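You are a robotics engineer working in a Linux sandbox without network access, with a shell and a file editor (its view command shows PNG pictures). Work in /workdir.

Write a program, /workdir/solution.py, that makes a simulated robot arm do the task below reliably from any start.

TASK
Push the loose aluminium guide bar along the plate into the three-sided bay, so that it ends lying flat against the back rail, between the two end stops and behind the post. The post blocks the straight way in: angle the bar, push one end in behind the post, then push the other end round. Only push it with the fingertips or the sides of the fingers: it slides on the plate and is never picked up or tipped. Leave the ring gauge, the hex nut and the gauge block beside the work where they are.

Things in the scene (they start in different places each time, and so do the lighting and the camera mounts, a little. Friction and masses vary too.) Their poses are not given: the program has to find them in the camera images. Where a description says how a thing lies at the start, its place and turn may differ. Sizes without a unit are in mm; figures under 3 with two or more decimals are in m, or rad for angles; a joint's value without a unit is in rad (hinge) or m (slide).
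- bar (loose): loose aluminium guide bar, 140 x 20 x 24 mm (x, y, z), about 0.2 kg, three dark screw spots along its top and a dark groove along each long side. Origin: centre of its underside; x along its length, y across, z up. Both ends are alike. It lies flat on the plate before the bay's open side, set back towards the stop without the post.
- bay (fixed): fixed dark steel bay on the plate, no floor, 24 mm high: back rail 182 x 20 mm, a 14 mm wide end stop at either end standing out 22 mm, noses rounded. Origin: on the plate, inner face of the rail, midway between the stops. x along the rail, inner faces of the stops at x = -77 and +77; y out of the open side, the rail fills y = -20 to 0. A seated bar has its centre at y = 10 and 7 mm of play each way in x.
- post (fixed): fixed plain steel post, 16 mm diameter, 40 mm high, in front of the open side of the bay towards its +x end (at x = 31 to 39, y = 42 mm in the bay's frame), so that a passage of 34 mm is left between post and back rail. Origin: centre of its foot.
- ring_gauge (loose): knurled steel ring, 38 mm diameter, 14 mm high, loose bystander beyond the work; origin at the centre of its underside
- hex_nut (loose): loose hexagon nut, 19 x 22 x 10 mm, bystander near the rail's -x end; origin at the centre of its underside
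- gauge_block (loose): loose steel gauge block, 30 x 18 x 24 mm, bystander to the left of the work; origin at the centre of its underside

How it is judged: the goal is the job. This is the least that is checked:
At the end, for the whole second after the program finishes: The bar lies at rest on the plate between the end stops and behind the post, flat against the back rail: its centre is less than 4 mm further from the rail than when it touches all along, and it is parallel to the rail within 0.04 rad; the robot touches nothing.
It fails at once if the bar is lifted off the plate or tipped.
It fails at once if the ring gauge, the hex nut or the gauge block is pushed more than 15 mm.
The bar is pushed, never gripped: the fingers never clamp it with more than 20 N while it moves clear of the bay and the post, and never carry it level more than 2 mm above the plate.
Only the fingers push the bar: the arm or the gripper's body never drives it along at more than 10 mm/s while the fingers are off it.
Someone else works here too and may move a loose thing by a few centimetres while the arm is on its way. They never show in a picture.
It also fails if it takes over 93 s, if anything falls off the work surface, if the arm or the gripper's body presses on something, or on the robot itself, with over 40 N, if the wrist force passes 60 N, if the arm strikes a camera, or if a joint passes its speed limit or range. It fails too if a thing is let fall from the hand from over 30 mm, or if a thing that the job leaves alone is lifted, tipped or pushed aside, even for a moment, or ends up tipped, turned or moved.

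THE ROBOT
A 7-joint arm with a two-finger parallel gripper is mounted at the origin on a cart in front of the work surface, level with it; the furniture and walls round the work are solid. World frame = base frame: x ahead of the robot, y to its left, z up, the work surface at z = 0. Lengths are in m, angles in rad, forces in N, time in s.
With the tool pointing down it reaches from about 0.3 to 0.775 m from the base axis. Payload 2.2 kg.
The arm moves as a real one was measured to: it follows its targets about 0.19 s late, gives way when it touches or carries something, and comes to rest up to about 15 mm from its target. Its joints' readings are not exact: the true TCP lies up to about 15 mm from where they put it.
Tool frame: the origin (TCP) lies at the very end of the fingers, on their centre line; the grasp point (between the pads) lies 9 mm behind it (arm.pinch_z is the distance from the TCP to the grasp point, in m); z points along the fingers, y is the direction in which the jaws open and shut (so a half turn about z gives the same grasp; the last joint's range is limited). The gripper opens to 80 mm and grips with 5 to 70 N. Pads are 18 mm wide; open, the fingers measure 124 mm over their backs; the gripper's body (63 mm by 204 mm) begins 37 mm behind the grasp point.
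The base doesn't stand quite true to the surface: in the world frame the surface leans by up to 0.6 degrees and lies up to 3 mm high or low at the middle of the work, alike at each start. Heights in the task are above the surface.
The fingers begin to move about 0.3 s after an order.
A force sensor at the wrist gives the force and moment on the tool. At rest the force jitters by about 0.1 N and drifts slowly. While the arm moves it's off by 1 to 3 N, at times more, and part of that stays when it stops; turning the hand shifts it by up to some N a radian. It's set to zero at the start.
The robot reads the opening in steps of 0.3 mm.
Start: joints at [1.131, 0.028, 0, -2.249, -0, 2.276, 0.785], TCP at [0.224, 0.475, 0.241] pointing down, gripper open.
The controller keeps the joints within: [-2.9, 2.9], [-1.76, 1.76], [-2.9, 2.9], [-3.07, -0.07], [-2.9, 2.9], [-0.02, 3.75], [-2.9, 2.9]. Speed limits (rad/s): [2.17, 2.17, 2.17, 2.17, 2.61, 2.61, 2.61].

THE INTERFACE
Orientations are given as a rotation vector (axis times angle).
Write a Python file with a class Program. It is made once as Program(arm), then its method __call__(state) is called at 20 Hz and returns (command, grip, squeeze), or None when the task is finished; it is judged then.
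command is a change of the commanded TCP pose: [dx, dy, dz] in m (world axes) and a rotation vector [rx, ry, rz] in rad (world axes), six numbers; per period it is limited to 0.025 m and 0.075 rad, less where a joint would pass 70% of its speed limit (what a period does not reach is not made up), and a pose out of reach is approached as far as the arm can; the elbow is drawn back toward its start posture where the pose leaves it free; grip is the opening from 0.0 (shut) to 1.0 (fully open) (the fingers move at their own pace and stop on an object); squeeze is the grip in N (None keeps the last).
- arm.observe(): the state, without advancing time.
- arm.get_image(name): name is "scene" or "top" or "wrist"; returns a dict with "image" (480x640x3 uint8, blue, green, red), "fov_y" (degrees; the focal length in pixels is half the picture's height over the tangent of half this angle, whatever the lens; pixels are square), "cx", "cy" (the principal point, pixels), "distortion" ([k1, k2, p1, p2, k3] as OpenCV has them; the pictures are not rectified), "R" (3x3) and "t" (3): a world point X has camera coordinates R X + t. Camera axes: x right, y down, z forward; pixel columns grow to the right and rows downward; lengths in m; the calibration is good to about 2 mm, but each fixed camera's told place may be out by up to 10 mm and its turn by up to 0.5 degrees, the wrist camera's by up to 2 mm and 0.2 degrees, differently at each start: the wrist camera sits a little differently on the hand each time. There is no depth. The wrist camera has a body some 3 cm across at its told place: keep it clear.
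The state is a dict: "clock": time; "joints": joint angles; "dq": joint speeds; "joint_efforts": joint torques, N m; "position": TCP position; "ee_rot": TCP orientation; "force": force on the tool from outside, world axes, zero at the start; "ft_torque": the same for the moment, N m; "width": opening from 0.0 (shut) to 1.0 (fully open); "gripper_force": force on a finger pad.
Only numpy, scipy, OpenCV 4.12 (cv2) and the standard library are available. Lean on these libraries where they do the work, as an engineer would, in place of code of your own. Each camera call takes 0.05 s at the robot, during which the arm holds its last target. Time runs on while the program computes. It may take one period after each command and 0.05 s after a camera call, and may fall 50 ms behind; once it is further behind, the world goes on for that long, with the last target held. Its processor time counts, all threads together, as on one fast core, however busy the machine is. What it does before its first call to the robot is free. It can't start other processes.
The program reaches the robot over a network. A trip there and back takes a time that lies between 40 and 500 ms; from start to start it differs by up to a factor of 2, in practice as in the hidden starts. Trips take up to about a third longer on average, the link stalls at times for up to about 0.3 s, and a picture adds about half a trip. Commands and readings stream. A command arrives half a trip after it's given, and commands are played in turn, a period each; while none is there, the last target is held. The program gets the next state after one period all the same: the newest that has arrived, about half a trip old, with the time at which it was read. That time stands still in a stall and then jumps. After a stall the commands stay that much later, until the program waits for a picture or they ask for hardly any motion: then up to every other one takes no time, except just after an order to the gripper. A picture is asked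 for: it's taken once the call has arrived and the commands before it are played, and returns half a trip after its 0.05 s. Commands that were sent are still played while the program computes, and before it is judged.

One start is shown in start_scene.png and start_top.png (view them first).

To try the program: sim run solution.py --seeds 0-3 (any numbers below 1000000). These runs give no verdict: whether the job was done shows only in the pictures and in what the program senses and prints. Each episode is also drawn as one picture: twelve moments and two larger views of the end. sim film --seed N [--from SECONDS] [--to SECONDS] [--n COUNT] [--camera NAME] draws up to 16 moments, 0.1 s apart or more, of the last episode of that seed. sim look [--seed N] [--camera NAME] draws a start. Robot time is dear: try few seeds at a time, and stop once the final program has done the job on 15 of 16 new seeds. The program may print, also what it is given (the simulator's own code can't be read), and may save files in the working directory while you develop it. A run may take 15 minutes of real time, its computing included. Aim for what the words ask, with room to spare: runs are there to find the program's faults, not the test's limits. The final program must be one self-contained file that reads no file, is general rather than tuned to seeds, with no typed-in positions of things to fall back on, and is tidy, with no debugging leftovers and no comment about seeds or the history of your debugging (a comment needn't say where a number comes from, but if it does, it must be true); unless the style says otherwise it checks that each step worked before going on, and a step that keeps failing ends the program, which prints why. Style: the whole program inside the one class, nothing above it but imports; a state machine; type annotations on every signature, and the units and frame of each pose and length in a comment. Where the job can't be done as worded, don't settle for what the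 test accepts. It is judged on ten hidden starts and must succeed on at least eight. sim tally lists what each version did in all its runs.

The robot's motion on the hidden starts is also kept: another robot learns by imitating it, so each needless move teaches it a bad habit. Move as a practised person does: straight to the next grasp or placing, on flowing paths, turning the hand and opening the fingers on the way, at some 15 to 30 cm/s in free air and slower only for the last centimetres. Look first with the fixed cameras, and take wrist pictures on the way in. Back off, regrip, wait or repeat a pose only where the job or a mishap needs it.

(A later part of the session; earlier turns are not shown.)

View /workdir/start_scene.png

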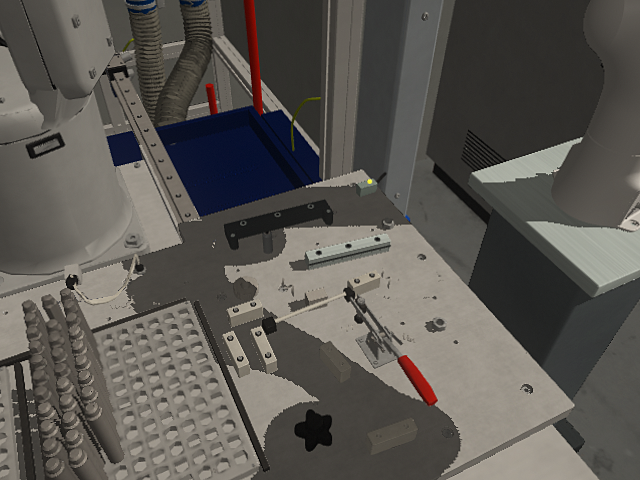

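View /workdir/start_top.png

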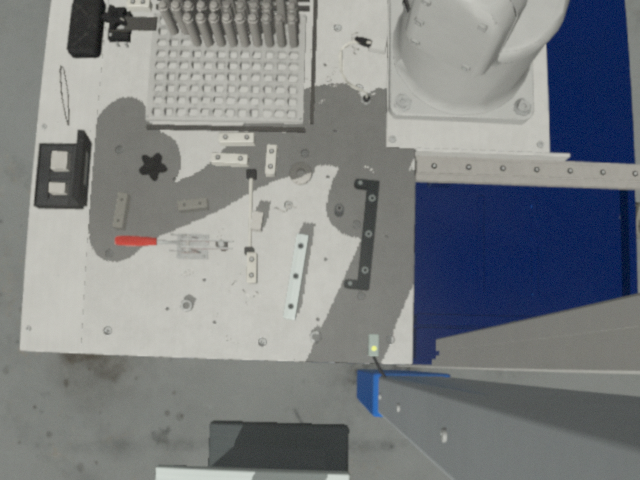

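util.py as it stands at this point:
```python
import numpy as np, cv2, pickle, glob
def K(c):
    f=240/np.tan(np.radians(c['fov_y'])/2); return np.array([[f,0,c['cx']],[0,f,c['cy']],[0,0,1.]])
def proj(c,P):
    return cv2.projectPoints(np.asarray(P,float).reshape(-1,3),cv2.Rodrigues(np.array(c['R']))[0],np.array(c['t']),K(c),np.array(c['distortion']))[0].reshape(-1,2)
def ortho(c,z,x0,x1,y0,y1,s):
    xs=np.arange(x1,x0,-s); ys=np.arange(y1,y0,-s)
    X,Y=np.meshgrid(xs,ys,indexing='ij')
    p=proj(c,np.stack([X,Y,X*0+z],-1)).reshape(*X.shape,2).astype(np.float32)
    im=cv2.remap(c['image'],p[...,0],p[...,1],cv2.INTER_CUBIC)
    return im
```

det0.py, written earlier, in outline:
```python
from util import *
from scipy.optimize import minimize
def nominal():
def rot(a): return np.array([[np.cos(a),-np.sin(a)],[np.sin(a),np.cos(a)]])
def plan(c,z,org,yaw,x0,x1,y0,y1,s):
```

```bash
cd /workdir; cat > v1.py <<'E'
from util import *
from det0 import rot,findbay
np.set_printoptions(precision=1,suppress=True,linewidth=200)
def rect(c,z,x0,y0,nx,ny,s,im=None):
    A=np.array([[s,0,x0],[0,s,y0],[0,0,z]]); H=c['R']@A; H[:,2]+=c['t']
    m1,m2=cv2.initUndistortRectifyMap(K(c),np.array(c['distortion']),np.linalg.inv(H),np.eye(3),(nx,ny),cv2.CV_32FC1)
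    return cv2.remap(c['image'] if im is None else im,m1,m2,cv2.INTER_LINEAR,borderMode=cv2.BORDER_REPLICATE)
def grads(g,eps=.03):
    g=cv2.GaussianBlur(np.log(g.astype(np.float32)+10),(0,0),.8)
    gx,gy=cv2.Sobel(g,-1,1,0)/8,cv2.Sobel(g,-1,0,1)/8
    n=np.sqrt(gx*gx+gy*gy+eps*eps); return gx/n,gy/n
def ring(G,rs,s):
    n=int(max(abs(r) for r in rs)/s)+4; X,Y=np.meshgrid(np.arange(-n,n+1),np.arange(-n,n+1)); R=np.hypot(X,Y)+1e-9
    w=0
    for r in rs:
        k=np.exp(-.5*((R-abs(r)/s)/.8)**2); w=w+np.sign(r)*k/k.sum()/len(rs)
    return cv2.filter2D(G[0],-1,(w*X/R).astype(np.float32))+cv2.filter2D(G[1],-1,(w*Y/R).astype(np.float32))
def peaks(m,th):
    ys,xs=np.nonzero((m==cv2.dilate(m,np.ones((7,7))))&(m>th)); out=[]
    for y,x in zip(ys,xs):
        if 0<x<m.shape[1]-1 and 0<y<m.shape[0]-1:
            out.append([x+.5*(m[y,x-1]-m[y,x+1])/(m[y,x-1]-2*m[y,x]+m[y,x+1]),y+.5*(m[y-1,x]-m[y+1,x])/(m[y-1,x]-2*m[y,x]+m[y+1,x]),m[y,x]])
    return np.array(out).reshape(-1,3)
if __name__=='__main__':
    log,pics=pickle.load(open('data/m0.pkl','rb')); T=[]
    for k,c in enumerate(pics):
        s=.00075; im=rect(c,.024,.32,-.25,440,320,s); G=grads(cv2.cvtColor(im,cv2.COLOR_BGR2GRAY))
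        print(k,c['name'],(-c['R'].T@c['t'])*1e3)
        for rs,col in (((.0042,),(0,0,255)),((.0022,-.0048),(0,255,0)),((-.003,),(255,0,0))):
            P=peaks(ring(G,rs,s),.5)
            print('   ',rs,[(round(320+p[0]*.75,1),round(-250+p[1]*.75,1),round(p[2],2)) for p in P.tolist()])
            for p in P: cv2.circle(im,(int(p[0]),int(p[1])),10,col)
        if k in(0,1,2,3,5,7,9,11,13,14,15,16):T.append(im[::-1])
    cv2.imwrite('a.png',np.vstack([np.hstack(T[i:i+4]) for i in (0,4,8)]))
E
python3 v1.py
```

View /workdir/a.png

```text
0 top [ 343.   -83.7 1331.6]
    (0.0042,) [(322.4, -248.9, 0.61), (325.3, -239.9, 0.61), (325.5, -235.5, 0.7), (325.1, -229.6, 0.63), (325.4, -223.7, 0.63), (325.3, -217.3, 0.59), (593.9, -217.0, 0.52), (559.6, -216.5, 0.5), (576.8, -216.5, 0.52), (516.9, -213.2, 0.54), (497.7, -212.3, 0.52), (440.5, -211.1, 0.53), (456.2, -210.9, 0.57), (323.3, -208.0, 0.58), (418.8, -208.3, 0.56), (570.1, -200.6, 0.59), (583.7, -199.7, 0.68), (594.5, -199.7, 0.54), (326.2, -199.2, 0.66), (507.9, -197.6, 0.57), (494.5, -196.6, 0.5), (471.0, -195.2, 0.55), (443.4, -194.7, 0.57), (448.7, -194.8, 0.6), (341.9, -193.7, 0.67), (420.6, -191.9, 0.64), (584.4, -188.9, 0.56), (377.5, -184.4, 0.56), (596.4, -184.3, 0.53), (587.6, -181.7, 0.76), (422.5, -173.5, 0.76), (323.0, -157.9, 0.63), (536.5, -153.1, 0.75), (500.6, -109.3, 0.56), (638.4, -109.0, 0.72), (401.6, -100.1, 0.56), (496.3, -88.8, 0.97), (446.7, -80.7, 0.97), (397.5, -72.1, 0.97), (471.0, -60.5, 0.58), (638.0, -17.9, 0.75), (638.2, -11.7, 0.6)]
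    (0.0022, -0.0048) [(568.0, -211.0, 0.83), (507.9, -207.8, 0.82), (447.9, -204.8, 0.82)]
    (-0.003,) [(569.0, -214.8, 0.57), (511.7, -209.9, 0.57), (503.7, -209.3, 0.59), (445.2, -208.0, 0.55), (570.6, -207.1, 0.66), (503.6, -205.5, 0.59), (510.1, -203.4, 0.63), (452.1, -202.7, 0.66), (444.0, -202.3, 0.62), (357.2, -192.8, 0.65), (336.0, -191.0, 0.6), (592.8, -190.0, 0.95), (434.8, -188.4, 0.51), (424.8, -181.5, 0.94), (542.3, -154.7, 0.54), (644.8, -17.1, 0.61)]
1 scene [800.  462.9 619.6]
    (0.0042,) [(360.3, -227.2, 0.67), (374.2, -227.0, 0.52), (381.0, -226.9, 0.57), (395.2, -226.9, 0.51), (401.6, -226.5, 0.55), (415.6, -226.9, 0.56), (429.4, -226.7, 0.66), (435.5, -226.7, 0.58), (443.0, -226.9, 0.7), (462.9, -226.5, 0.68), (475.7, -226.8, 0.66), (449.1, -226.2, 0.53), (455.3, -226.4, 0.52), (469.2, -226.4, 0.64), (482.2, -225.9, 0.54), (488.6, -226.2, 0.63), (495.0, -226.2, 0.6), (501.4, -226.2, 0.65), (507.6, -225.7, 0.61), (514.1, -226.2, 0.61), (520.7, -225.9, 0.64), (526.6, -225.8, 0.62), (532.9, -225.9, 0.63), (551.7, -225.7, 0.62), (570.1, -225.7, 0.63), (539.3, -225.5, 0.63), (545.3, -225.5, 0.63), (558.0, -225.5, 0.65), (563.9, -225.3, 0.64), (576.3, -225.3, 0.62), (582.2, -225.4, 0.64), (588.3, -225.5, 0.62), (594.4, -225.2, 0.64), (600.0, -225.2, 0.65), (606.1, -225.2, 0.58), (623.8, -225.1, 0.63), (641.2, -225.0, 0.63), (647.9, -225.3, 0.55), (612.1, -224.8, 0.62), (617.9, -224.7, 0.61), (629.8, -224.6, 0.63), (635.4, -224.7, 0.62), (563.5, -212.5, 0.63), (547.9, -211.5, 0.62), (586.2, -211.6, 0.55), (514.0, -210.1, 0.52), (490.7, -209.8, 0.53), (478.9, -208.6, 0.52), (486.1, -208.6, 0.61), (504.8, -208.9, 0.58), (463.8, -207.8, 0.51), (443.1, -207.2, 0.67), (457.0, -207.3, 0.54), (420.0, -205.8, 0.52), (426.8, -205.7, 0.62), (408.5, -204.4, 0.58), (337.7, -198.3, 0.56), (377.2, -193.8, 0.67), (571.4, -193.0, 0.57), (591.9, -190.6, 0.69), (410.3, -187.9, 0.71), (423.3, -185.9, 0.53), (592.4, -184.9, 0.62), (331.5, -181.6, 0.67), (374.4, -181.5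, 0.57), (592.6, -178.6, 0.6), (573.0, -174.1, 0.53), (538.2, -172.2, 0.51), (512.0, -171.1, 0.52), (526.7, -170.3, 0.63), (582.8, -170.5, 0.51), (382.2, -168.5, 0.59), (468.0, -168.5, 0.5), (455.1, -167.5, 0.5), (337.9, -162.3, 0.54), (415.4, -162.4, 0.53), (535.8, -159.7, 0.61), (354.1, -159.2, 0.58), (360.6, -159.1, 0.57), (374.3, -159.4, 0.51), (380.7, -159.6, 0.65), (527.1, -155.1, 0.57), (593.4, -153.4, 0.58), (433.0, -148.1, 0.62), (443.5, -145.2, 0.65), (561.7, -135.9, 0.62), (548.6, -127.6, 0.52), (541.1, -124.5, 0.55), (380.1, -122.0, 0.94), (392.6, -114.3, 0.73), (381.6, -108.7, 0.72), (389.8, -107.5, 0.57), (338.2, -88.0, 0.63), (507.6, -87.5, 0.52), (485.8, -84.8, 0.98), (509.1, -83.4, 0.59), (639.4, -82.5, 0.87), (511.0, -78.0, 0.52), (436.3, -76.6, 0.98), (386.9, -68.4, 0.98), (512.9, -68.5, 0.59), (509.5, -67.3, 0.58), (502.5, -66.2, 0.53), (496.4, -65.2, 0.56), (488.0, -63.8, 0.55), (478.4, -62.1, 0.58), (465.4, -60.0, 0.53), (461.8, -59.5, 0.51), (515.7, -58.5, 0.56), (455.8, -58.2, 0.54), (444.6, -56.4, 0.54), (439.4, -55.7, 0.52), (432.0, -54.3, 0.55), (374.7, -53.3, 0.57), (421.9, -52.6, 0.55), (411.3, -50.9, 0.52), (405.2, -49.9, 0.52), (398.6, -48.7, 0.53), (461.7, -49.0, 0.52), (395.2, -48.3, 0.52), (388.3, -47.1, 0.55), (451.2, -47.0, 0.51), (380.8, -45.5, 0.66), (439.1, -45.5, 0.52), (387.0, -36.5, 0.55), (475.7, -34.9, 0.79), (589.3, -25.5, 0.57), (578.1, -19.8, 0.67)]
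    (0.0022, -0.0048) [(557.0, -206.0, 0.81), (496.7, -203.2, 0.82), (436.6, -200.7, 0.72), (381.4, -185.8, 0.59), (448.6, -137.9, 0.57), (564.0, -127.7, 0.54), (592.7, -18.0, 0.53)]
    (-0.003,) [(439.2, -232.3, 0.53), (344.8, -221.3, 0.58), (533.3, -219.4, 0.52), (552.0, -219.1, 0.67), (558.7, -218.9, 0.58), (564.6, -219.0, 0.67), (572.0, -219.4, 0.65), (580.6, -219.3, 0.61), (587.8, -219.6, 0.56), (526.0, -218.4, 0.51), (538.8, -218.5, 0.59), (545.6, -218.7, 0.66), (560.9, -207.2, 0.67), (552.5, -206.5, 0.72), (500.5, -204.8, 0.67), (492.5, -202.3, 0.7), (432.0, -201.1, 0.78), (440.9, -200.8, 0.69), (344.2, -189.5, 0.6), (327.6, -188.5, 0.52), (377.2, -187.6, 0.51), (347.8, -185.4, 0.51), (582.2, -185.7, 0.97), (367.5, -180.6, 0.54), (382.4, -180.4, 0.54), (339.2, -179.6, 0.58), (413.5, -177.7, 0.96), (563.1, -167.5, 0.54), (577.2, -166.6, 0.62), (524.9, -165.9, 0.63), (539.9, -165.3, 0.62), (343.7, -163.4, 0.69), (492.8, -164.1, 0.51), (517.7, -163.7, 0.61), (458.2, -161.9, 0.51), (530.5, -162.6, 0.68), (437.0, -159.8, 0.62), (426.8, -152.1, 0.54), (437.2, -144.2, 0.63), (322.9, -135.1, 0.7), (553.0, -133.5, 0.55), (562.3, -131.4, 0.55), (324.8, -127.9, 0.56), (385.1, -114.7, 0.82), (504.1, -81.0, 0.59), (493.2, -79.3, 0.59), (480.5, -77.2, 0.52), (484.6, -76.6, 0.53), (508.9, -71.6, 0.51), (439.6, -69.0, 0.55), (431.6, -68.4, 0.53), (435.3, -68.3, 0.52), (393.6, -61.8, 0.57), (389.0, -59.4, 0.53), (452.5, -53.0, 0.51), (510.9, -52.5, 0.52), (501.7, -51.5, 0.51), (469.7, -46.2, 0.51), (456.2, -43.6, 0.51), (388.0, -42.3, 0.51), (405.4, -34.7, 0.52), (392.1, -33.0, 0.51), (582.3, -15.6, 0.67)]
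2 wrist [471.   29.  267.3]
    (0.0042,) [(520.5, -233.4, 0.51), (457.4, -230.7, 0.51), (441.0, -229.7, 0.53), (421.1, -229.0, 0.55), (378.8, -220.7, 0.65), (422.6, -209.8, 0.55), (436.7, -209.0, 0.56), (340.2, -205.9, 0.72), (384.8, -197.7, 0.54), (352.2, -196.0, 0.59), (596.9, -193.5, 0.75), (573.5, -190.5, 0.58), (549.0, -187.9, 0.59), (357.1, -187.0, 0.51), (384.6, -186.8, 0.53), (424.5, -185.5, 0.55), (432.3, -185.4, 0.53), (589.4, -182.4, 0.79), (545.1, -175.4, 0.56), (430.0, -174.7, 0.65), (554.7, -172.7, 0.53), (330.7, -166.6, 0.56), (539.5, -152.2, 0.59), (385.0, -147.0, 0.87), (396.0, -138.5, 0.73), (393.1, -133.7, 0.62), (386.1, -133.3, 0.77), (339.0, -122.0, 0.71), (634.4, -108.1, 0.81), (409.1, -101.4, 0.79), (498.9, -101.8, 0.99), (448.1, -93.5, 0.98), (514.3, -90.1, 0.71), (503.4, -85.8, 0.61), (397.3, -84.7, 0.98), (478.5, -83.8, 0.57), (483.8, -83.3, 0.56), (492.3, -83.9, 0.61), (470.8, -82.9, 0.55), (462.6, -81.5, 0.56), (456.0, -79.8, 0.57), (440.9, -77.9, 0.52), (446.7, -77.7, 0.54), (450.6, -77.3, 0.55), (545.9, -69.3, 0.53), (385.9, -68.6, 0.58), (524.6, -67.0, 0.64), (358.8, -50.3, 0.56), (589.3, -45.9, 0.69), (643.2, -25.8, 0.55), (634.9, -13.4, 0.51)]
    (0.0022, -0.0048) [(512.4, -227.3, 0.82), (449.7, -224.4, 0.83), (447.6, -165.8, 0.59), (559.3, -154.8, 0.58), (585.2, -46.6, 0.57)]
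    (-0.003,) [(547.7, -246.4, 0.6), (508.2, -228.8, 0.61), (454.3, -225.0, 0.67), (508.2, -225.2, 0.6), (516.6, -225.5, 0.62), (445.3, -223.1, 0.62), (541.0, -220.0, 0.56), (328.1, -207.1, 0.61), (601.8, -207.3, 0.93), (378.1, -203.0, 0.54), (425.7, -200.0, 0.97), (346.4, -194.6, 0.63), (542.4, -191.0, 0.53), (348.2, -188.2, 0.59), (439.7, -186.9, 0.57), (579.1, -183.3, 0.52), (555.3, -181.7, 0.67), (557.2, -166.0, 0.56), (552.9, -153.5, 0.56), (389.2, -140.7, 0.82), (505.1, -95.4, 0.53), (494.9, -93.9, 0.52), (389.7, -89.5, 0.52), (380.4, -88.2, 0.51), (455.5, -88.0, 0.51), (446.5, -85.3, 0.64), (488.7, -76.1, 0.74), (498.8, -76.1, 0.65), (377.5, -72.5, 0.53), (450.3, -70.4, 0.74), (361.0, -62.3, 0.52), (582.5, -42.3, 0.56), (385.3, -34.5, 0.52), (440.2, -12.7, 0.55)]
3 wrist [477.   22.5 262.7]
    (0.0042,) [(441.3, -230.5, 0.52), (457.5, -230.6, 0.52), (420.7, -228.9, 0.55), (595.8, -226.0, 0.59), (379.6, -221.3, 0.65), (422.7, -209.8, 0.59), (436.1, -208.6, 0.57), (384.7, -198.9, 0.57), (351.8, -196.7, 0.59), (599.0, -193.3, 0.71), (384.4, -187.4, 0.53), (357.7, -187.2, 0.5), (431.9, -186.2, 0.54), (424.9, -185.4, 0.52), (588.5, -182.9, 0.8), (431.0, -175.7, 0.62), (544.6, -174.5, 0.54), (339.4, -172.8, 0.58), (553.9, -172.5, 0.52), (539.6, -152.2, 0.57), (385.0, -147.4, 0.86), (396.2, -139.2, 0.72), (386.1, -133.7, 0.77), (339.9, -124.2, 0.82), (634.3, -108.5, 0.79), (409.4, -101.9, 0.75), (498.6, -101.8, 0.99), (447.4, -92.8, 0.94), (499.3, -87.8, 0.57), (507.9, -88.3, 0.57), (513.5, -87.9, 0.72), (396.7, -85.2, 0.98), (547.4, -74.5, 0.55), (532.7, -72.9, 0.63), (386.1, -69.0, 0.59), (474.5, -61.9, 0.53), (589.2, -46.3, 0.68), (643.3, -26.2, 0.56), (634.5, -13.3, 0.54)]
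    (0.0022, -0.0048) [(512.0, -227.5, 0.85), (449.2, -224.6, 0.82), (553.6, -186.5, 0.52), (447.9, -166.2, 0.6), (559.5, -155.3, 0.56), (585.4, -47.3, 0.58)]
    (-0.003,) [(507.6, -228.7, 0.61), (516.5, -228.5, 0.65), (453.6, -225.8, 0.65), (444.6, -224.2, 0.6), (512.6, -222.5, 0.57), (446.4, -220.5, 0.6), (547.0, -220.1, 0.52), (353.9, -213.4, 0.51), (347.7, -203.6, 0.52), (377.8, -203.0, 0.54), (425.2, -200.1, 0.97), (346.2, -194.3, 0.63), (544.5, -191.9, 0.55), (348.5, -188.8, 0.6), (439.6, -187.1, 0.55), (579.0, -185.5, 0.56), (564.3, -184.3, 0.5), (555.5, -183.5, 0.59), (323.8, -166.7, 0.57), (556.6, -166.3, 0.56), (389.2, -141.0, 0.82), (440.5, -97.6, 0.53), (407.8, -95.4, 0.55), (504.2, -95.5, 0.56), (494.6, -94.4, 0.65), (452.9, -88.1, 0.7), (509.7, -80.2, 0.75), (517.7, -79.1, 0.61), (368.8, -66.0, 0.51), (573.7, -48.1, 0.51), (582.2, -42.7, 0.57), (392.9, -41.1, 0.61), (573.2, -40.5, 0.55), (440.6, -12.5, 0.6)]
4 wrist [483.7  30.5 194. ]
    (0.0042,) [(425.3, -184.5, 0.51), (360.9, -179.9, 0.51), (387.6, -179.1, 0.53), (536.3, -171.5, 0.51), (432.7, -166.2, 0.63), (448.8, -164.7, 0.55), (335.9, -160.9, 0.56), (357.7, -149.9, 0.51), (387.4, -141.7, 0.93), (398.8, -132.6, 0.77), (389.1, -127.9, 0.76), (532.4, -126.6, 0.6), (377.0, -103.9, 0.62), (360.1, -101.6, 0.5), (499.0, -100.8, 0.98), (447.5, -92.6, 0.98), (514.9, -87.1, 0.7), (503.1, -84.8, 0.52), (396.1, -83.3, 0.96), (539.0, -68.1, 0.51), (386.8, -66.8, 0.56), (560.8, -62.6, 0.51), (585.2, -56.8, 0.51), (587.5, -44.9, 0.54), (586.8, -40.3, 0.66)]
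    (0.0022, -0.0048) [(450.1, -156.7, 0.56), (583.1, -41.1, 0.58)]
    (-0.003,) [(415.3, -248.9, 0.59), (415.9, -244.5, 0.58), (416.7, -241.0, 0.58), (417.5, -236.7, 0.58), (418.2, -232.8, 0.58), (419.0, -228.8, 0.59), (419.8, -224.8, 0.58), (420.5, -220.8, 0.59), (421.2, -216.8, 0.58), (422.1, -212.9, 0.58), (422.8, -208.8, 0.59), (423.5, -205.0, 0.58), (424.4, -200.8, 0.58), (549.4, -195.6, 0.81), (426.0, -192.1, 0.75), (530.3, -182.9, 0.6), (441.4, -179.2, 0.56), (440.6, -162.8, 0.51), (392.1, -134.6, 0.77), (504.9, -93.7, 0.53), (497.4, -92.3, 0.5), (439.8, -86.6, 0.51), (453.3, -86.0, 0.53), (445.8, -84.1, 0.65), (387.6, -82.2, 0.54), (510.4, -73.1, 0.7), (492.2, -71.9, 0.51), (503.0, -72.5, 0.69), (455.3, -65.8, 0.8), (383.3, -61.0, 0.56), (583.2, -51.7, 0.53), (570.5, -38.3, 0.55), (407.3, -24.6, 0.67), (359.8, -22.9, 0.69)]
5 wrist [484.4  30.2 176.6]
    (0.0042,) [(547.2, -241.1, 0.57), (547.2, -231.5, 0.57), (547.2, -225.7, 0.57), (547.2, -216.2, 0.56), (547.2, -213.5, 0.56), (547.2, -200.1, 0.56), (547.2, -190.5, 0.55), (547.1, -184.3, 0.58), (540.3, -165.3, 0.54), (434.1, -164.5, 0.63), (449.9, -162.0, 0.59), (346.8, -151.1, 0.52), (527.5, -148.7, 0.56), (388.1, -140.3, 0.92), (349.5, -137.0, 0.54), (399.4, -130.6, 0.75), (389.9, -126.3, 0.75), (368.2, -125.5, 0.52), (525.3, -109.4, 0.62), (325.4, -101.9, 0.69), (499.1, -100.9, 0.98), (325.4, -94.9, 0.54), (447.3, -92.6, 0.98), (325.4, -89.0, 0.51), (384.5, -88.8, 0.56), (515.3, -86.5, 0.65), (395.7, -83.3, 0.97), (325.4, -82.7, 0.56), (325.4, -79.1, 0.54), (325.3, -72.3, 0.52), (387.0, -66.2, 0.51), (558.1, -64.5, 0.5), (584.6, -55.5, 0.54), (326.0, -50.4, 0.51), (586.7, -42.9, 0.54), (585.7, -38.8, 0.62)]
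    (0.0022, -0.0048) [(450.7, -153.9, 0.58), (582.1, -39.7, 0.55)]
    (-0.003,) [(441.1, -160.3, 0.5), (340.1, -148.2, 0.79), (353.2, -144.4, 0.59), (392.7, -133.3, 0.75), (333.2, -100.5, 0.51), (496.1, -93.1, 0.51), (504.1, -93.6, 0.53), (391.2, -89.8, 0.51), (522.5, -88.8, 0.5), (453.1, -86.2, 0.55), (353.6, -85.6, 0.57), (446.7, -84.3, 0.65), (383.1, -82.0, 0.66), (378.4, -81.0, 0.57), (510.6, -72.5, 0.71), (501.1, -71.7, 0.65), (382.9, -60.0, 0.57), (583.1, -50.3, 0.54), (359.7, -29.8, 0.56), (412.0, -21.7, 0.52)]
6 wrist [520.  -44.1 179.8]
    (0.0042,) [(544.0, -246.9, 0.56), (496.3, -235.8, 0.52), (452.1, -228.0, 0.51), (436.9, -227.2, 0.52), (646.8, -217.9, 0.56), (641.0, -214.8, 0.55), (373.4, -213.6, 0.5), (637.3, -212.5, 0.55), (587.3, -211.1, 0.53), (633.6, -210.2, 0.55), (536.2, -209.4, 0.56), (627.3, -206.6, 0.55), (378.6, -205.9, 0.51), (431.6, -205.8, 0.54), (623.5, -204.4, 0.55), (619.8, -202.1, 0.55), (616.0, -199.8, 0.55), (612.3, -197.6, 0.55), (528.3, -195.3, 0.51), (607.4, -194.5, 0.55), (390.0, -183.5, 0.54), (424.5, -181.9, 0.51), (586.7, -175.1, 0.58), (436.1, -170.5, 0.6), (335.0, -153.4, 0.53), (356.2, -149.5, 0.52), (387.8, -143.8, 0.89), (399.2, -134.0, 0.71), (394.2, -131.8, 0.54), (386.7, -121.0, 0.61), (349.1, -107.4, 0.82), (495.4, -97.5, 0.98), (443.8, -89.2, 0.98), (514.0, -86.9, 0.7), (504.5, -85.3, 0.59), (498.2, -84.2, 0.58), (494.7, -83.7, 0.59), (487.6, -82.6, 0.58), (392.3, -81.1, 0.98), (476.7, -80.7, 0.57), (456.0, -77.3, 0.52), (435.4, -74.3, 0.57), (428.0, -73.1, 0.56)]
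    (0.0022, -0.0048) [(572.6, -226.5, 0.8), (445.0, -221.5, 0.78), (549.4, -183.6, 0.71), (452.8, -162.9, 0.73)]
    (-0.003,) [(360.4, -244.6, 0.54), (592.0, -242.7, 0.59), (488.2, -241.4, 0.53), (347.0, -238.7, 0.6), (564.4, -238.8, 0.54), (573.4, -239.1, 0.57), (581.9, -239.0, 0.59), (364.9, -238.0, 0.54), (536.8, -235.8, 0.62), (489.5, -234.4, 0.54), (647.7, -233.4, 0.6), (369.5, -231.2, 0.54), (641.0, -229.7, 0.61), (568.5, -228.0, 0.58), (576.7, -228.5, 0.55), (637.3, -227.5, 0.61), (356.0, -226.1, 0.6), (633.5, -225.2, 0.61), (374.0, -224.5, 0.54), (575.6, -223.1, 0.57), (629.8, -223.0, 0.61), (449.6, -222.3, 0.64), (325.3, -221.4, 0.61), (626.0, -220.7, 0.61), (361.3, -218.6, 0.6), (622.3, -218.5, 0.61), (443.7, -217.0, 0.59), (618.5, -216.2, 0.61), (380.0, -215.6, 0.54), (330.4, -214.7, 0.62), (492.9, -214.3, 0.56), (614.8, -214.0, 0.61), (365.0, -213.2, 0.6), (332.7, -211.7, 0.62), (611.0, -211.7, 0.61), (607.3, -209.5, 0.61), (384.6, -208.9, 0.54), (335.6, -207.9, 0.62), (603.5, -207.2, 0.61), (370.3, -205.8, 0.6), (337.9, -204.9, 0.62), (528.0, -204.9, 0.66), (597.4, -203.6, 0.78), (340.3, -201.9, 0.62), (343.1, -198.1, 0.62), (375.5, -198.4, 0.76), (420.8, -196.9, 0.97), (345.4, -195.1, 0.62), (597.7, -194.4, 0.56), (347.8, -192.2, 0.62), (350.6, -188.4, 0.62), (548.2, -188.6, 0.51), (562.1, -188.4, 0.54), (577.5, -188.4, 0.5), (538.7, -187.2, 0.6), (443.7, -183.5, 0.56), (462.8, -183.6, 0.51), (546.2, -179.9, 0.57), (536.2, -173.1, 0.55), (346.5, -170.3, 0.8), (442.8, -167.5, 0.51), (441.9, -162.9, 0.57), (555.2, -162.4, 0.63), (395.7, -142.4, 0.61), (382.2, -138.2, 0.62), (392.7, -137.3, 0.74), (386.7, -128.8, 0.72), (388.2, -112.5, 0.59), (382.8, -109.2, 0.54), (355.2, -107.1, 0.57), (511.6, -105.2, 0.56), (496.6, -104.6, 0.53), (472.1, -99.6, 0.57), (513.2, -93.3, 0.51), (501.0, -90.9, 0.54), (491.3, -89.6, 0.51), (476.0, -86.1, 0.6), (437.1, -79.6, 0.67), (426.9, -78.7, 0.62), (420.4, -75.9, 0.63), (368.5, -71.3, 0.59), (468.3, -57.0, 0.61), (441.7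, -12.2, 0.55)]
< truncated lines 29-52 >
....54), (483.5, -83.9, 0.53), (458.4, -80.2, 0.76), (434.6, -75.5, 0.52), (503.0, -60.4, 0.51), (488.8, -59.1, 0.69), (452.1, -20.2, 0.72), (452.9, -11.7, 0.57)]
13 wrist [ 559.8 -166.5  164.7]
    (0.0042,) [(389.9, -225.0, 0.57), (508.3, -224.4, 0.51), (478.9, -221.5, 0.5), (448.2, -220.4, 0.54), (413.0, -219.1, 0.57), (567.5, -204.7, 0.64), (573.5, -204.7, 0.62), (578.8, -204.9, 0.63), (560.3, -204.1, 0.62), (588.0, -204.4, 0.61), (593.5, -204.1, 0.62), (532.0, -203.4, 0.64), (542.7, -203.5, 0.62), (548.8, -203.7, 0.62), (553.3, -203.8, 0.61), (604.5, -203.6, 0.61), (608.4, -203.4, 0.62), (501.3, -202.5, 0.54), (510.8, -202.7, 0.59), (517.3, -202.8, 0.57), (527.0, -203.1, 0.62), (623.8, -202.6, 0.6), (485.0, -202.0, 0.57), (493.8, -202.3, 0.51), (633.4, -202.1, 0.59), (645.3, -201.4, 0.57), (451.2, -200.0, 0.52), (455.6, -200.1, 0.52), (428.6, -199.2, 0.52), (426.9, -181.4, 0.51), (456.8, -173.0, 0.54), (443.6, -165.3, 0.54), (549.8, -161.6, 0.59), (445.0, -142.5, 0.52), (397.9, -138.6, 0.53), (515.2, -111.8, 0.62), (511.4, -110.3, 0.64), (506.1, -108.9, 0.61), (498.6, -107.9, 0.6), (490.8, -106.2, 0.58), (481.8, -104.7, 0.56), (472.7, -103.3, 0.56), (467.2, -102.0, 0.53), (458.4, -101.6, 0.57), (448.6, -99.8, 0.55), (453.1, -100.2, 0.58), (517.3, -99.7, 0.65), (439.5, -98.3, 0.56), (442.7, -98.4, 0.55), (433.0, -97.0, 0.58), (429.0, -96.3, 0.57), (422.7, -95.5, 0.55), (419.5, -94.8, 0.56), (516.2, -95.1, 0.59), (409.9, -93.3, 0.53), (403.9, -92.4, 0.6), (492.6, -91.8, 0.98), (441.4, -83.9, 0.98), (483.3, -79.0, 0.57), (491.1, -79.2, 0.54), (389.6, -75.7, 0.8), (379.3, -73.4, 0.62), (375.6, -72.7, 0.62), (372.1, -72.0, 0.63), (365.0, -70.4, 0.61), (368.8, -71.1, 0.63), (361.4, -69.7, 0.62), (357.5, -68.9, 0.63), (354.5, -68.1, 0.62), (350.8, -67.3, 0.62), (343.6, -65.7, 0.62), (339.8, -65.1, 0.62), (336.5, -64.2, 0.61), (332.7, -63.5, 0.61), (500.5, -63.5, 0.54), (329.3, -62.8, 0.6), (321.9, -61.5, 0.61), (325.7, -61.9, 0.62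)]
    (0.0022, -0.0048) [(396.7, -220.9, 0.59), (568.8, -218.5, 0.84), (505.1, -216.1, 0.82), (441.3, -213.6, 0.74), (562.8, -165.3, 0.55), (540.3, -160.8, 0.55)]
    (-0.003,) [(492.6, -228.0, 0.52), (565.6, -221.2, 0.55), (572.0, -221.6, 0.53), (500.9, -217.4, 0.56), (438.4, -217.2, 0.67), (571.9, -215.5, 0.55), (446.2, -213.6, 0.56), (505.9, -211.6, 0.53), (439.6, -209.5, 0.69), (515.3, -208.4, 0.53), (407.9, -206.3, 0.52), (499.4, -196.3, 0.54), (408.2, -194.2, 0.63), (447.8, -194.4, 0.56), (458.9, -193.8, 0.6), (417.1, -189.3, 0.96), (458.2, -185.6, 0.52), (448.5, -181.0, 0.58), (460.3, -178.0, 0.65), (531.4, -168.4, 0.57), (546.1, -164.6, 0.57), (390.0, -161.0, 0.65), (511.1, -116.4, 0.5), (495.2, -114.4, 0.51), (475.6, -110.5, 0.87), (510.2, -101.4, 0.64), (488.6, -98.7, 0.69), (462.3, -94.2, 0.82), (436.7, -91.2, 0.62), (426.6, -88.7, 0.54), (511.0, -88.9, 0.68), (463.2, -87.6, 0.62), (488.7, -84.6, 0.74), (464.3, -81.8, 0.52), (434.9, -76.5, 0.61), (438.5, -76.1, 0.63), (494.6, -62.8, 0.62)]
14 wrist [ 566.3 -168.2  230.2]
    (0.0042,) [(481.0, -241.9, 0.5), (512.1, -224.7, 0.5), (434.2, -221.6, 0.51), (457.1, -221.8, 0.53), (414.2, -220.7, 0.56), (346.0, -214.7, 0.54), (567.4, -208.1, 0.58), (576.1, -207.9, 0.56), (582.4, -207.7, 0.61), (558.4, -207.0, 0.61), (379.8, -206.1, 0.53), (505.0, -206.5, 0.51), (535.5, -206.4, 0.54), (545.6, -206.5, 0.59), (388.6, -204.5, 0.55), (447.0, -203.0, 0.57), (457.1, -202.8, 0.56), (416.0, -201.3, 0.53), (429.8, -201.1, 0.53), (388.6, -195.5, 0.53), (600.4, -193.0, 0.61), (606.0, -192.8, 0.57), (611.8, -192.8, 0.57), (618.7, -192.9, 0.57), (623.2, -192.9, 0.57), (628.5, -192.9, 0.57), (633.1, -193.0, 0.58), (645.4, -193.0, 0.57), (589.0, -187.7, 0.58), (416.6, -184.9, 0.57), (436.4, -184.8, 0.53), (429.0, -183.9, 0.5), (395.8, -179.4, 0.52), (449.6, -176.2, 0.5), (454.7, -176.9, 0.5), (395.7, -168.2, 0.55), (539.1, -163.9, 0.58), (549.4, -164.0, 0.59), (398.1, -131.8, 0.52), (506.9, -122.6, 0.53), (513.3, -112.0, 0.63),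 (504.8, -111.0, 0.62), (496.4, -109.6, 0.61), (489.0, -108.1, 0.59), (479.2, -105.8, 0.51), (463.6, -103.5, 0.52), (452.1, -102.1, 0.51), (443.6, -101.3, 0.59), (516.4, -100.3, 0.64), (431.6, -98.7, 0.56), (421.7, -96.9, 0.5), (368.8, -96.4, 0.6), (516.7, -96.2, 0.67), (492.7, -95.4, 0.99), (394.3, -92.9, 0.5), (442.2, -87.2, 0.98), (391.1, -79.1, 0.98), (478.7, -79.1, 0.53), (347.4, -75.6, 0.57), (442.9, -74.2, 0.58), (592.2, -61.6, 0.61), (507.2, -59.6, 0.55), (348.4, -35.0, 0.74), (375.8, -30.4, 0.52)]
    (0.0022, -0.0048) [(389.2, -225.6, 0.6), (567.5, -220.3, 0.86), (504.9, -217.8, 0.84), (442.1, -215.2, 0.8), (562.8, -168.0, 0.54), (381.1, -35.7, 0.66)]
    (-0.003,) [(520.2, -232.4, 0.53), (489.4, -229.7, 0.54), (420.5, -227.0, 0.51), (570.3, -223.5, 0.54), (564.0, -222.8, 0.56), (509.1, -219.4, 0.59), (563.7, -218.5, 0.51), (437.8, -216.8, 0.57), (500.5, -217.1, 0.57), (446.7, -216.0, 0.67), (569.2, -216.1, 0.57), (408.5, -213.1, 0.54), (439.3, -211.7, 0.59), (525.4, -211.3, 0.53), (451.6, -208.1, 0.52), (347.0, -205.9, 0.7), (350.7, -203.9, 0.67), (580.1, -203.1, 0.51), (496.9, -200.6, 0.51), (532.6, -200.8, 0.52), (593.2, -198.3, 0.94), (602.6, -198.5, 0.6), (607.5, -198.5, 0.6), (615.4, -198.5, 0.59), (622.7, -198.5, 0.59), (630.9, -198.4, 0.59), (638.0, -198.4, 0.59), (372.5, -197.6, 0.54), (443.3, -197.6, 0.56), (464.2, -197.7, 0.62), (418.5, -191.3, 0.97), (367.7, -188.9, 0.67), (375.6, -188.5, 0.51), (462.4, -181.6, 0.58), (442.3, -181.4, 0.74), (428.9, -178.2, 0.67), (536.5, -168.2, 0.56), (545.5, -166.7, 0.57), (401.9, -166.2, 0.63), (545.2, -163.7, 0.6), (528.7, -161.8, 0.52), (423.8, -143.4, 0.59), (491.3, -115.0, 0.53), (480.5, -111.4, 0.83), (382.7, -108.4, 0.6), (509.3, -105.0, 0.55), (371.8, -104.2, 0.53), (495.5, -103.2, 0.5), (487.0, -101.5, 0.72), (471.2, -99.9, 0.79), (387.7, -97.0, 0.52), (436.5, -93.3, 0.62), (429.9, -92.0, 0.57), (474.0, -88.8, 0.76), (487.2, -88.7, 0.7), (436.5, -80.0, 0.64), (374.3, -69.3, 0.8), (393.1, -67.4, 0.58),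 (400.1, -58.5, 0.55), (501.1, -58.0, 0.55), (581.3, -55.7, 0.56), (503.3, -54.5, 0.54), (406.9, -46.7, 0.7), (342.1, -36.7, 0.52), (496.8, -23.0, 0.52), (444.6, -17.3, 0.7)]
15 wrist [ 566.  -168.2  240.4]
    (0.0042,) [(480.6, -240.1, 0.64), (414.6, -221.1, 0.54), (434.0, -221.7, 0.51), (457.0, -221.8, 0.53), (345.3, -215.0, 0.54), (333.9, -209.3, 0.67), (567.6, -208.5, 0.57), (575.4, -208.2, 0.56), (582.5, -208.1, 0.61), (504.1, -206.9, 0.51), (545.9, -207.0, 0.57), (557.3, -207.1, 0.61), (380.0, -206.5, 0.53), (387.8, -204.7, 0.56), (446.5, -203.3, 0.57), (457.2, -203.2, 0.57), (416.6, -201.6, 0.52), (430.2, -201.4, 0.53), (387.7, -196.2, 0.55), (589.1, -190.7, 0.57), (416.5, -185.3, 0.55), (435.1, -184.9, 0.52), (388.4, -180.2, 0.5), (449.2, -176.7, 0.56), (453.6, -176.4, 0.53), (387.9, -168.8, 0.57), (549.5, -164.9, 0.57), (539.4, -163.9, 0.59), (548.9, -162.3, 0.58), (334.0, -144.3, 0.51), (506.8, -123.0, 0.53), (512.7, -112.5, 0.62), (504.8, -111.3, 0.63), (495.2, -109.8, 0.63), (487.7, -108.2, 0.54), (463.2, -103.7, 0.52), (441.0, -100.9, 0.58), (434.0, -99.8, 0.51), (429.5, -98.7, 0.53), (419.3, -96.7, 0.51), (516.6, -96.8, 0.67), (364.1, -96.3, 0.56), (492.8, -95.8, 0.98), (479.0, -94.7, 0.55), (392.4, -93.0, 0.51), (442.2, -87.7, 0.99), (346.4, -80.7, 0.58), (479.8, -80.3, 0.55), (391.3, -79.6, 0.98), (441.0, -75.5, 0.54), (592.1, -61.4, 0.58), (507.0, -59.4, 0.52), (588.7, -59.3, 0.52), (340.2, -30.5, 0.73), (374.4, -30.0, 0.5), (596.6, -19.2, 0.69)]
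    (0.0022, -0.0048) [(388.2, -226.1, 0.61), (567.4, -220.7, 0.88), (504.9, -218.1, 0.84), (442.3, -215.5, 0.84), (380.1, -35.2, 0.64)]
    (-0.003,) [(485.4, -247.1, 0.57), (487.5, -230.0, 0.52), (570.6, -223.8, 0.54), (563.6, -223.3, 0.56), (508.9, -219.9, 0.59), (438.7, -218.3, 0.57), (500.5, -217.8, 0.58), (446.9, -216.3, 0.65), (568.7, -216.2, 0.57), (505.2, -213.5, 0.54), (408.3, -212.7, 0.51), (525.2, -211.7, 0.53), (440.9, -211.0, 0.6), (345.8, -204.4, 0.62), (351.1, -203.6, 0.5), (580.2, -203.8, 0.51), (494.8, -201.3, 0.54), (532.5, -201.5, 0.51), (593.3, -198.7, 0.96), (463.8, -198.3, 0.63), (372.8, -197.9, 0.53), (443.1, -197.7, 0.55), (418.7, -191.6, 0.97), (358.7, -189.5, 0.72), (374.7, -188.8, 0.51), (442.3, -181.7, 0.76), (462.7, -181.8, 0.58), (429.7, -178.5, 0.67), (424.0, -177.7, 0.58), (536.7, -168.4, 0.63), (545.4, -167.2, 0.64), (395.1, -162.6, 0.66), (394.9, -150.0, 0.62), (421.6, -144.2, 0.51), (509.1, -117.2, 0.51), (490.6, -114.3, 0.54), (479.2, -111.6, 0.92), (382.2, -108.1, 0.59), (444.2, -107.5, 0.51), (509.2, -105.4, 0.56), (495.5, -103.7, 0.51), (365.8, -103.2, 0.6), (485.5, -101.1, 0.68), (470.9, -99.6, 0.85), (386.5, -96.3, 0.51), (435.9, -93.9, 0.62), (428.6, -92.2, 0.53), (374.4, -91.2, 0.56), (474.0, -89.3, 0.7), (485.8, -89.5, 0.61), (437.4, -80.3, 0.6), (374.6, -68.9, 0.66), (396.6, -68.3, 0.55), (387.6, -66.9, 0.57), (500.6, -57.9, 0.59), (581.3, -55.7, 0.57), (503.3, -53.3, 0.56), (405.5, -44.0, 0.68), (369.4, -38.0, 0.5), (333.8, -32.3, 0.54), (496.3, -22.6, 0.55), (444.6, -17.1, 0.7)]
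16 scene [800.  462.9 619.6]
    (0.0042,) [(360.1, -227.2, 0.67), (374.1, -226.9, 0.51), (381.0, -226.8, 0.57), (395.0, -226.9, 0.51), (401.5, -226.6, 0.57), (415.5, -226.9, 0.56), (429.7, -226.9, 0.7), (435.5, -226.8, 0.57), (442.7, -226.9, 0.7), (462.8, -226.8, 0.68), (475.6, -226.7, 0.64), (449.2, -226.2, 0.51), (469.3, -226.2, 0.62), (482.2, -226.0, 0.55), (488.4, -226.1, 0.62), (494.9, -226.4, 0.62), (501.7, -226.1, 0.64), (507.5, -225.9, 0.63), (514.0, -226.2, 0.6), (520.6, -225.9, 0.64), (533.0, -225.9, 0.61), (539.4, -225.7, 0.65), (545.7, -225.6, 0.62), (551.7, -225.8, 0.64), (526.5, -225.6, 0.63), (557.9, -225.6, 0.65), (563.9, -225.3, 0.64), (570.0, -225.6, 0.61), (576.2, -225.4, 0.64), (582.2, -225.2, 0.61), (588.3, -225.4, 0.62), (594.2, -225.3, 0.66), (600.1, -225.0, 0.62), (606.2, -225.3, 0.59), (623.9, -225.0, 0.59), (629.9, -225.2, 0.65), (641.2, -224.9, 0.59), (648.1, -225.3, 0.56), (612.1, -224.8, 0.61), (617.8, -224.8, 0.65), (635.4, -224.7, 0.63), (563.4, -212.5, 0.64), (586.3, -211.8, 0.54), (534.4, -211.0, 0.54), (547.3, -210.9, 0.62), (491.1, -209.4, 0.51), (506.2, -209.3, 0.61), (479.4, -208.9, 0.55), (486.0, -208.6, 0.66), (463.9, -207.7, 0.62), (470.7, -208.0, 0.59), (450.9, -207.1, 0.66), (457.0, -207.4, 0.62), (510.8, -207.5, 0.6), (419.9, -205.9, 0.55), (427.0, -205.9, 0.65), (408.6, -204.6, 0.61), (337.5, -198.4, 0.54), (591.4, -194.9, 0.59), (377.2, -193.8, 0.67), (570.7, -192.2, 0.57), (592.0, -189.8, 0.69), (410.4, -188.3, 0.69), (592.8, -183.7, 0.63), (374.4, -181.6, 0.57), (331.9, -181.2, 0.69), (592.3, -178.6, 0.58), (376.3, -177.0, 0.52), (573.0, -174.5, 0.54), (345.0, -172.3, 0.5), (538.9, -172.2, 0.53), (583.1, -170.3, 0.51), (526.9, -169.5, 0.76), (381.9, -168.3, 0.56), (416.9, -163.5, 0.51), (337.5, -162.9, 0.51), (380.8, -159.7, 0.63), (354.1, -159.3, 0.54), (360.5, -159.1, 0.53), (536.1, -159.6, 0.59), (432.2, -158.5, 0.55), (527.6, -154.7, 0.56), (588.2, -154.2, 0.54), (593.6, -153.3, 0.58), (432.9, -148.3, 0.54), (445.6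, -146.5, 0.55), (561.7, -135.9, 0.62), (378.8, -127.8, 0.53), (384.3, -127.1, 0.71), (547.5, -125.4, 0.51), (537.7, -125.0, 0.56), (541.7, -124.8, 0.52), (374.2, -122.5, 0.61), (378.2, -115.4, 0.56), (375.1, -101.0, 0.51), (338.0, -88.7, 0.63), (471.9, -87.7, 0.51), (486.0, -85.0, 0.98), (508.8, -84.0, 0.53), (472.3, -83.8, 0.57), (639.4, -82.5, 0.87), (472.7, -77.6, 0.59), (436.4, -76.6, 0.98), (369.9, -70.4, 0.64), (386.7, -68.5, 0.98), (512.9, -68.2, 0.61), (509.4, -67.5, 0.64), (503.7, -66.7, 0.55), (343.8, -64.6, 0.67), (494.1, -65.0, 0.56), (488.0, -64.0, 0.56), (478.2, -62.3, 0.61), (470.1, -61.0, 0.56), (464.4, -60.0, 0.55), (460.8, -59.5, 0.55), (350.6, -58.7, 0.56), (453.6, -58.3, 0.57), (448.0, -57.2, 0.57), (439.1, -55.8, 0.56), (428.5, -54.1, 0.56), (431.5, -54.4, 0.56), (358.2, -52.7, 0.63), (420.1, -52.7, 0.57), (423.3, -53.0, 0.56), (415.4, -51.6, 0.55), (411.3, -51.2, 0.56), (406.9, -50.3, 0.55), (403.5, -49.8, 0.56), (397.7, -48.8, 0.57), (387.2, -47.1, 0.57), (381.1, -45.9, 0.7), (482.8, -41.7, 0.63), (589.3, -25.5, 0.57), (578.1, -19.8, 0.67), (505.4, -16.2, 0.53)]
    (0.0022, -0.0048) [(557.0, -206.0, 0.81), (496.9, -203.0, 0.82), (436.7, -200.3, 0.71), (381.5, -185.7, 0.63), (564.0, -127.7, 0.53), (592.7, -18.0, 0.53)]
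    (-0.003,) [(439.1, -233.1, 0.57), (482.2, -232.3, 0.57), (476.3, -222.2, 0.54), (344.7, -221.3, 0.59), (416.7, -221.2, 0.54), (456.2, -221.3, 0.5), (423.8, -220.6, 0.63), (463.9, -220.3, 0.51), (535.5, -219.2, 0.59), (552.0, -219.1, 0.67), (558.7, -218.9, 0.59), (564.7, -219.0, 0.67), (572.1, -219.4, 0.65), (576.5, -219.1, 0.56), (581.0, -219.1, 0.61), (587.8, -219.6, 0.56), (526.2, -218.4, 0.51), (538.4, -218.5, 0.6), (545.6, -218.7, 0.67), (560.9, -207.2, 0.67), (552.5, -206.5, 0.71), (500.9, -204.5, 0.65), (492.3, -202.6, 0.69), (432.2, -200.2, 0.78), (441.2, -200.3, 0.72), (541.9, -197.9, 0.55), (515.6, -196.4, 0.61), (445.9, -192.9, 0.61), (342.6, -189.9, 0.61), (327.7, -188.5, 0.54), (377.2, -187.7, 0.51), (347.8, -185.4, 0.5), (582.2, -185.7, 0.97), (367.5, -180.6, 0.54), (382.4, -180.5, 0.74), (339.1, -179.5, 0.58), (413.5, -177.7, 0.96), (404.7, -174.9, 0.57), (563.1, -167.5, 0.54), (577.2, -166.7, 0.62), (342.7, -165.9, 0.72), (490.3, -165.1, 0.6), (522.1, -165.0, 0.62), (540.1, -165.2, 0.61), (529.9, -162.5, 0.8), (459.0, -161.4, 0.71), (437.0, -160.0, 0.61), (590.2, -159.0, 0.52), (376.0, -154.1, 0.56), (437.3, -144.2, 0.84), (458.8, -144.1, 0.64), (423.9, -141.0, 0.57), (448.3, -141.3, 0.85), (323.0, -135.0, 0.71), (553.0, -133.6, 0.55), (562.3, -131.4, 0.55), (324.9, -127.8, 0.58), (391.6, -126.2, 0.59), (380.7, -122.5, 0.6), (374.6, -109.6, 0.5), (413.5, -107.4, 0.59), (417.5, -102.0, 0.57), (439.8, -90.6, 0.55), (465.1, -88.7, 0.82), (478.3, -88.9, 0.76), (467.0, -81.2, 0.68), (422.9, -80.2, 0.56), (491.7, -78.2, 0.51), (506.0, -78.6, 0.62), (467.1, -77.8, 0.66), (479.6, -77.2, 0.59), (370.8, -77.0, 0.62), (483.6, -76.5, 0.5), (431.1, -67.4, 0.65), (380.9, -57.4, 0.63), (444.9, -42.8, 0.61), (440.8, -26.5, 0.51), (393.3, -16.8, 0.5), (498.6, -15.9, 0.73), (513.0, -16.4, 0.5), (582.3, -15.6, 0.67)]
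```

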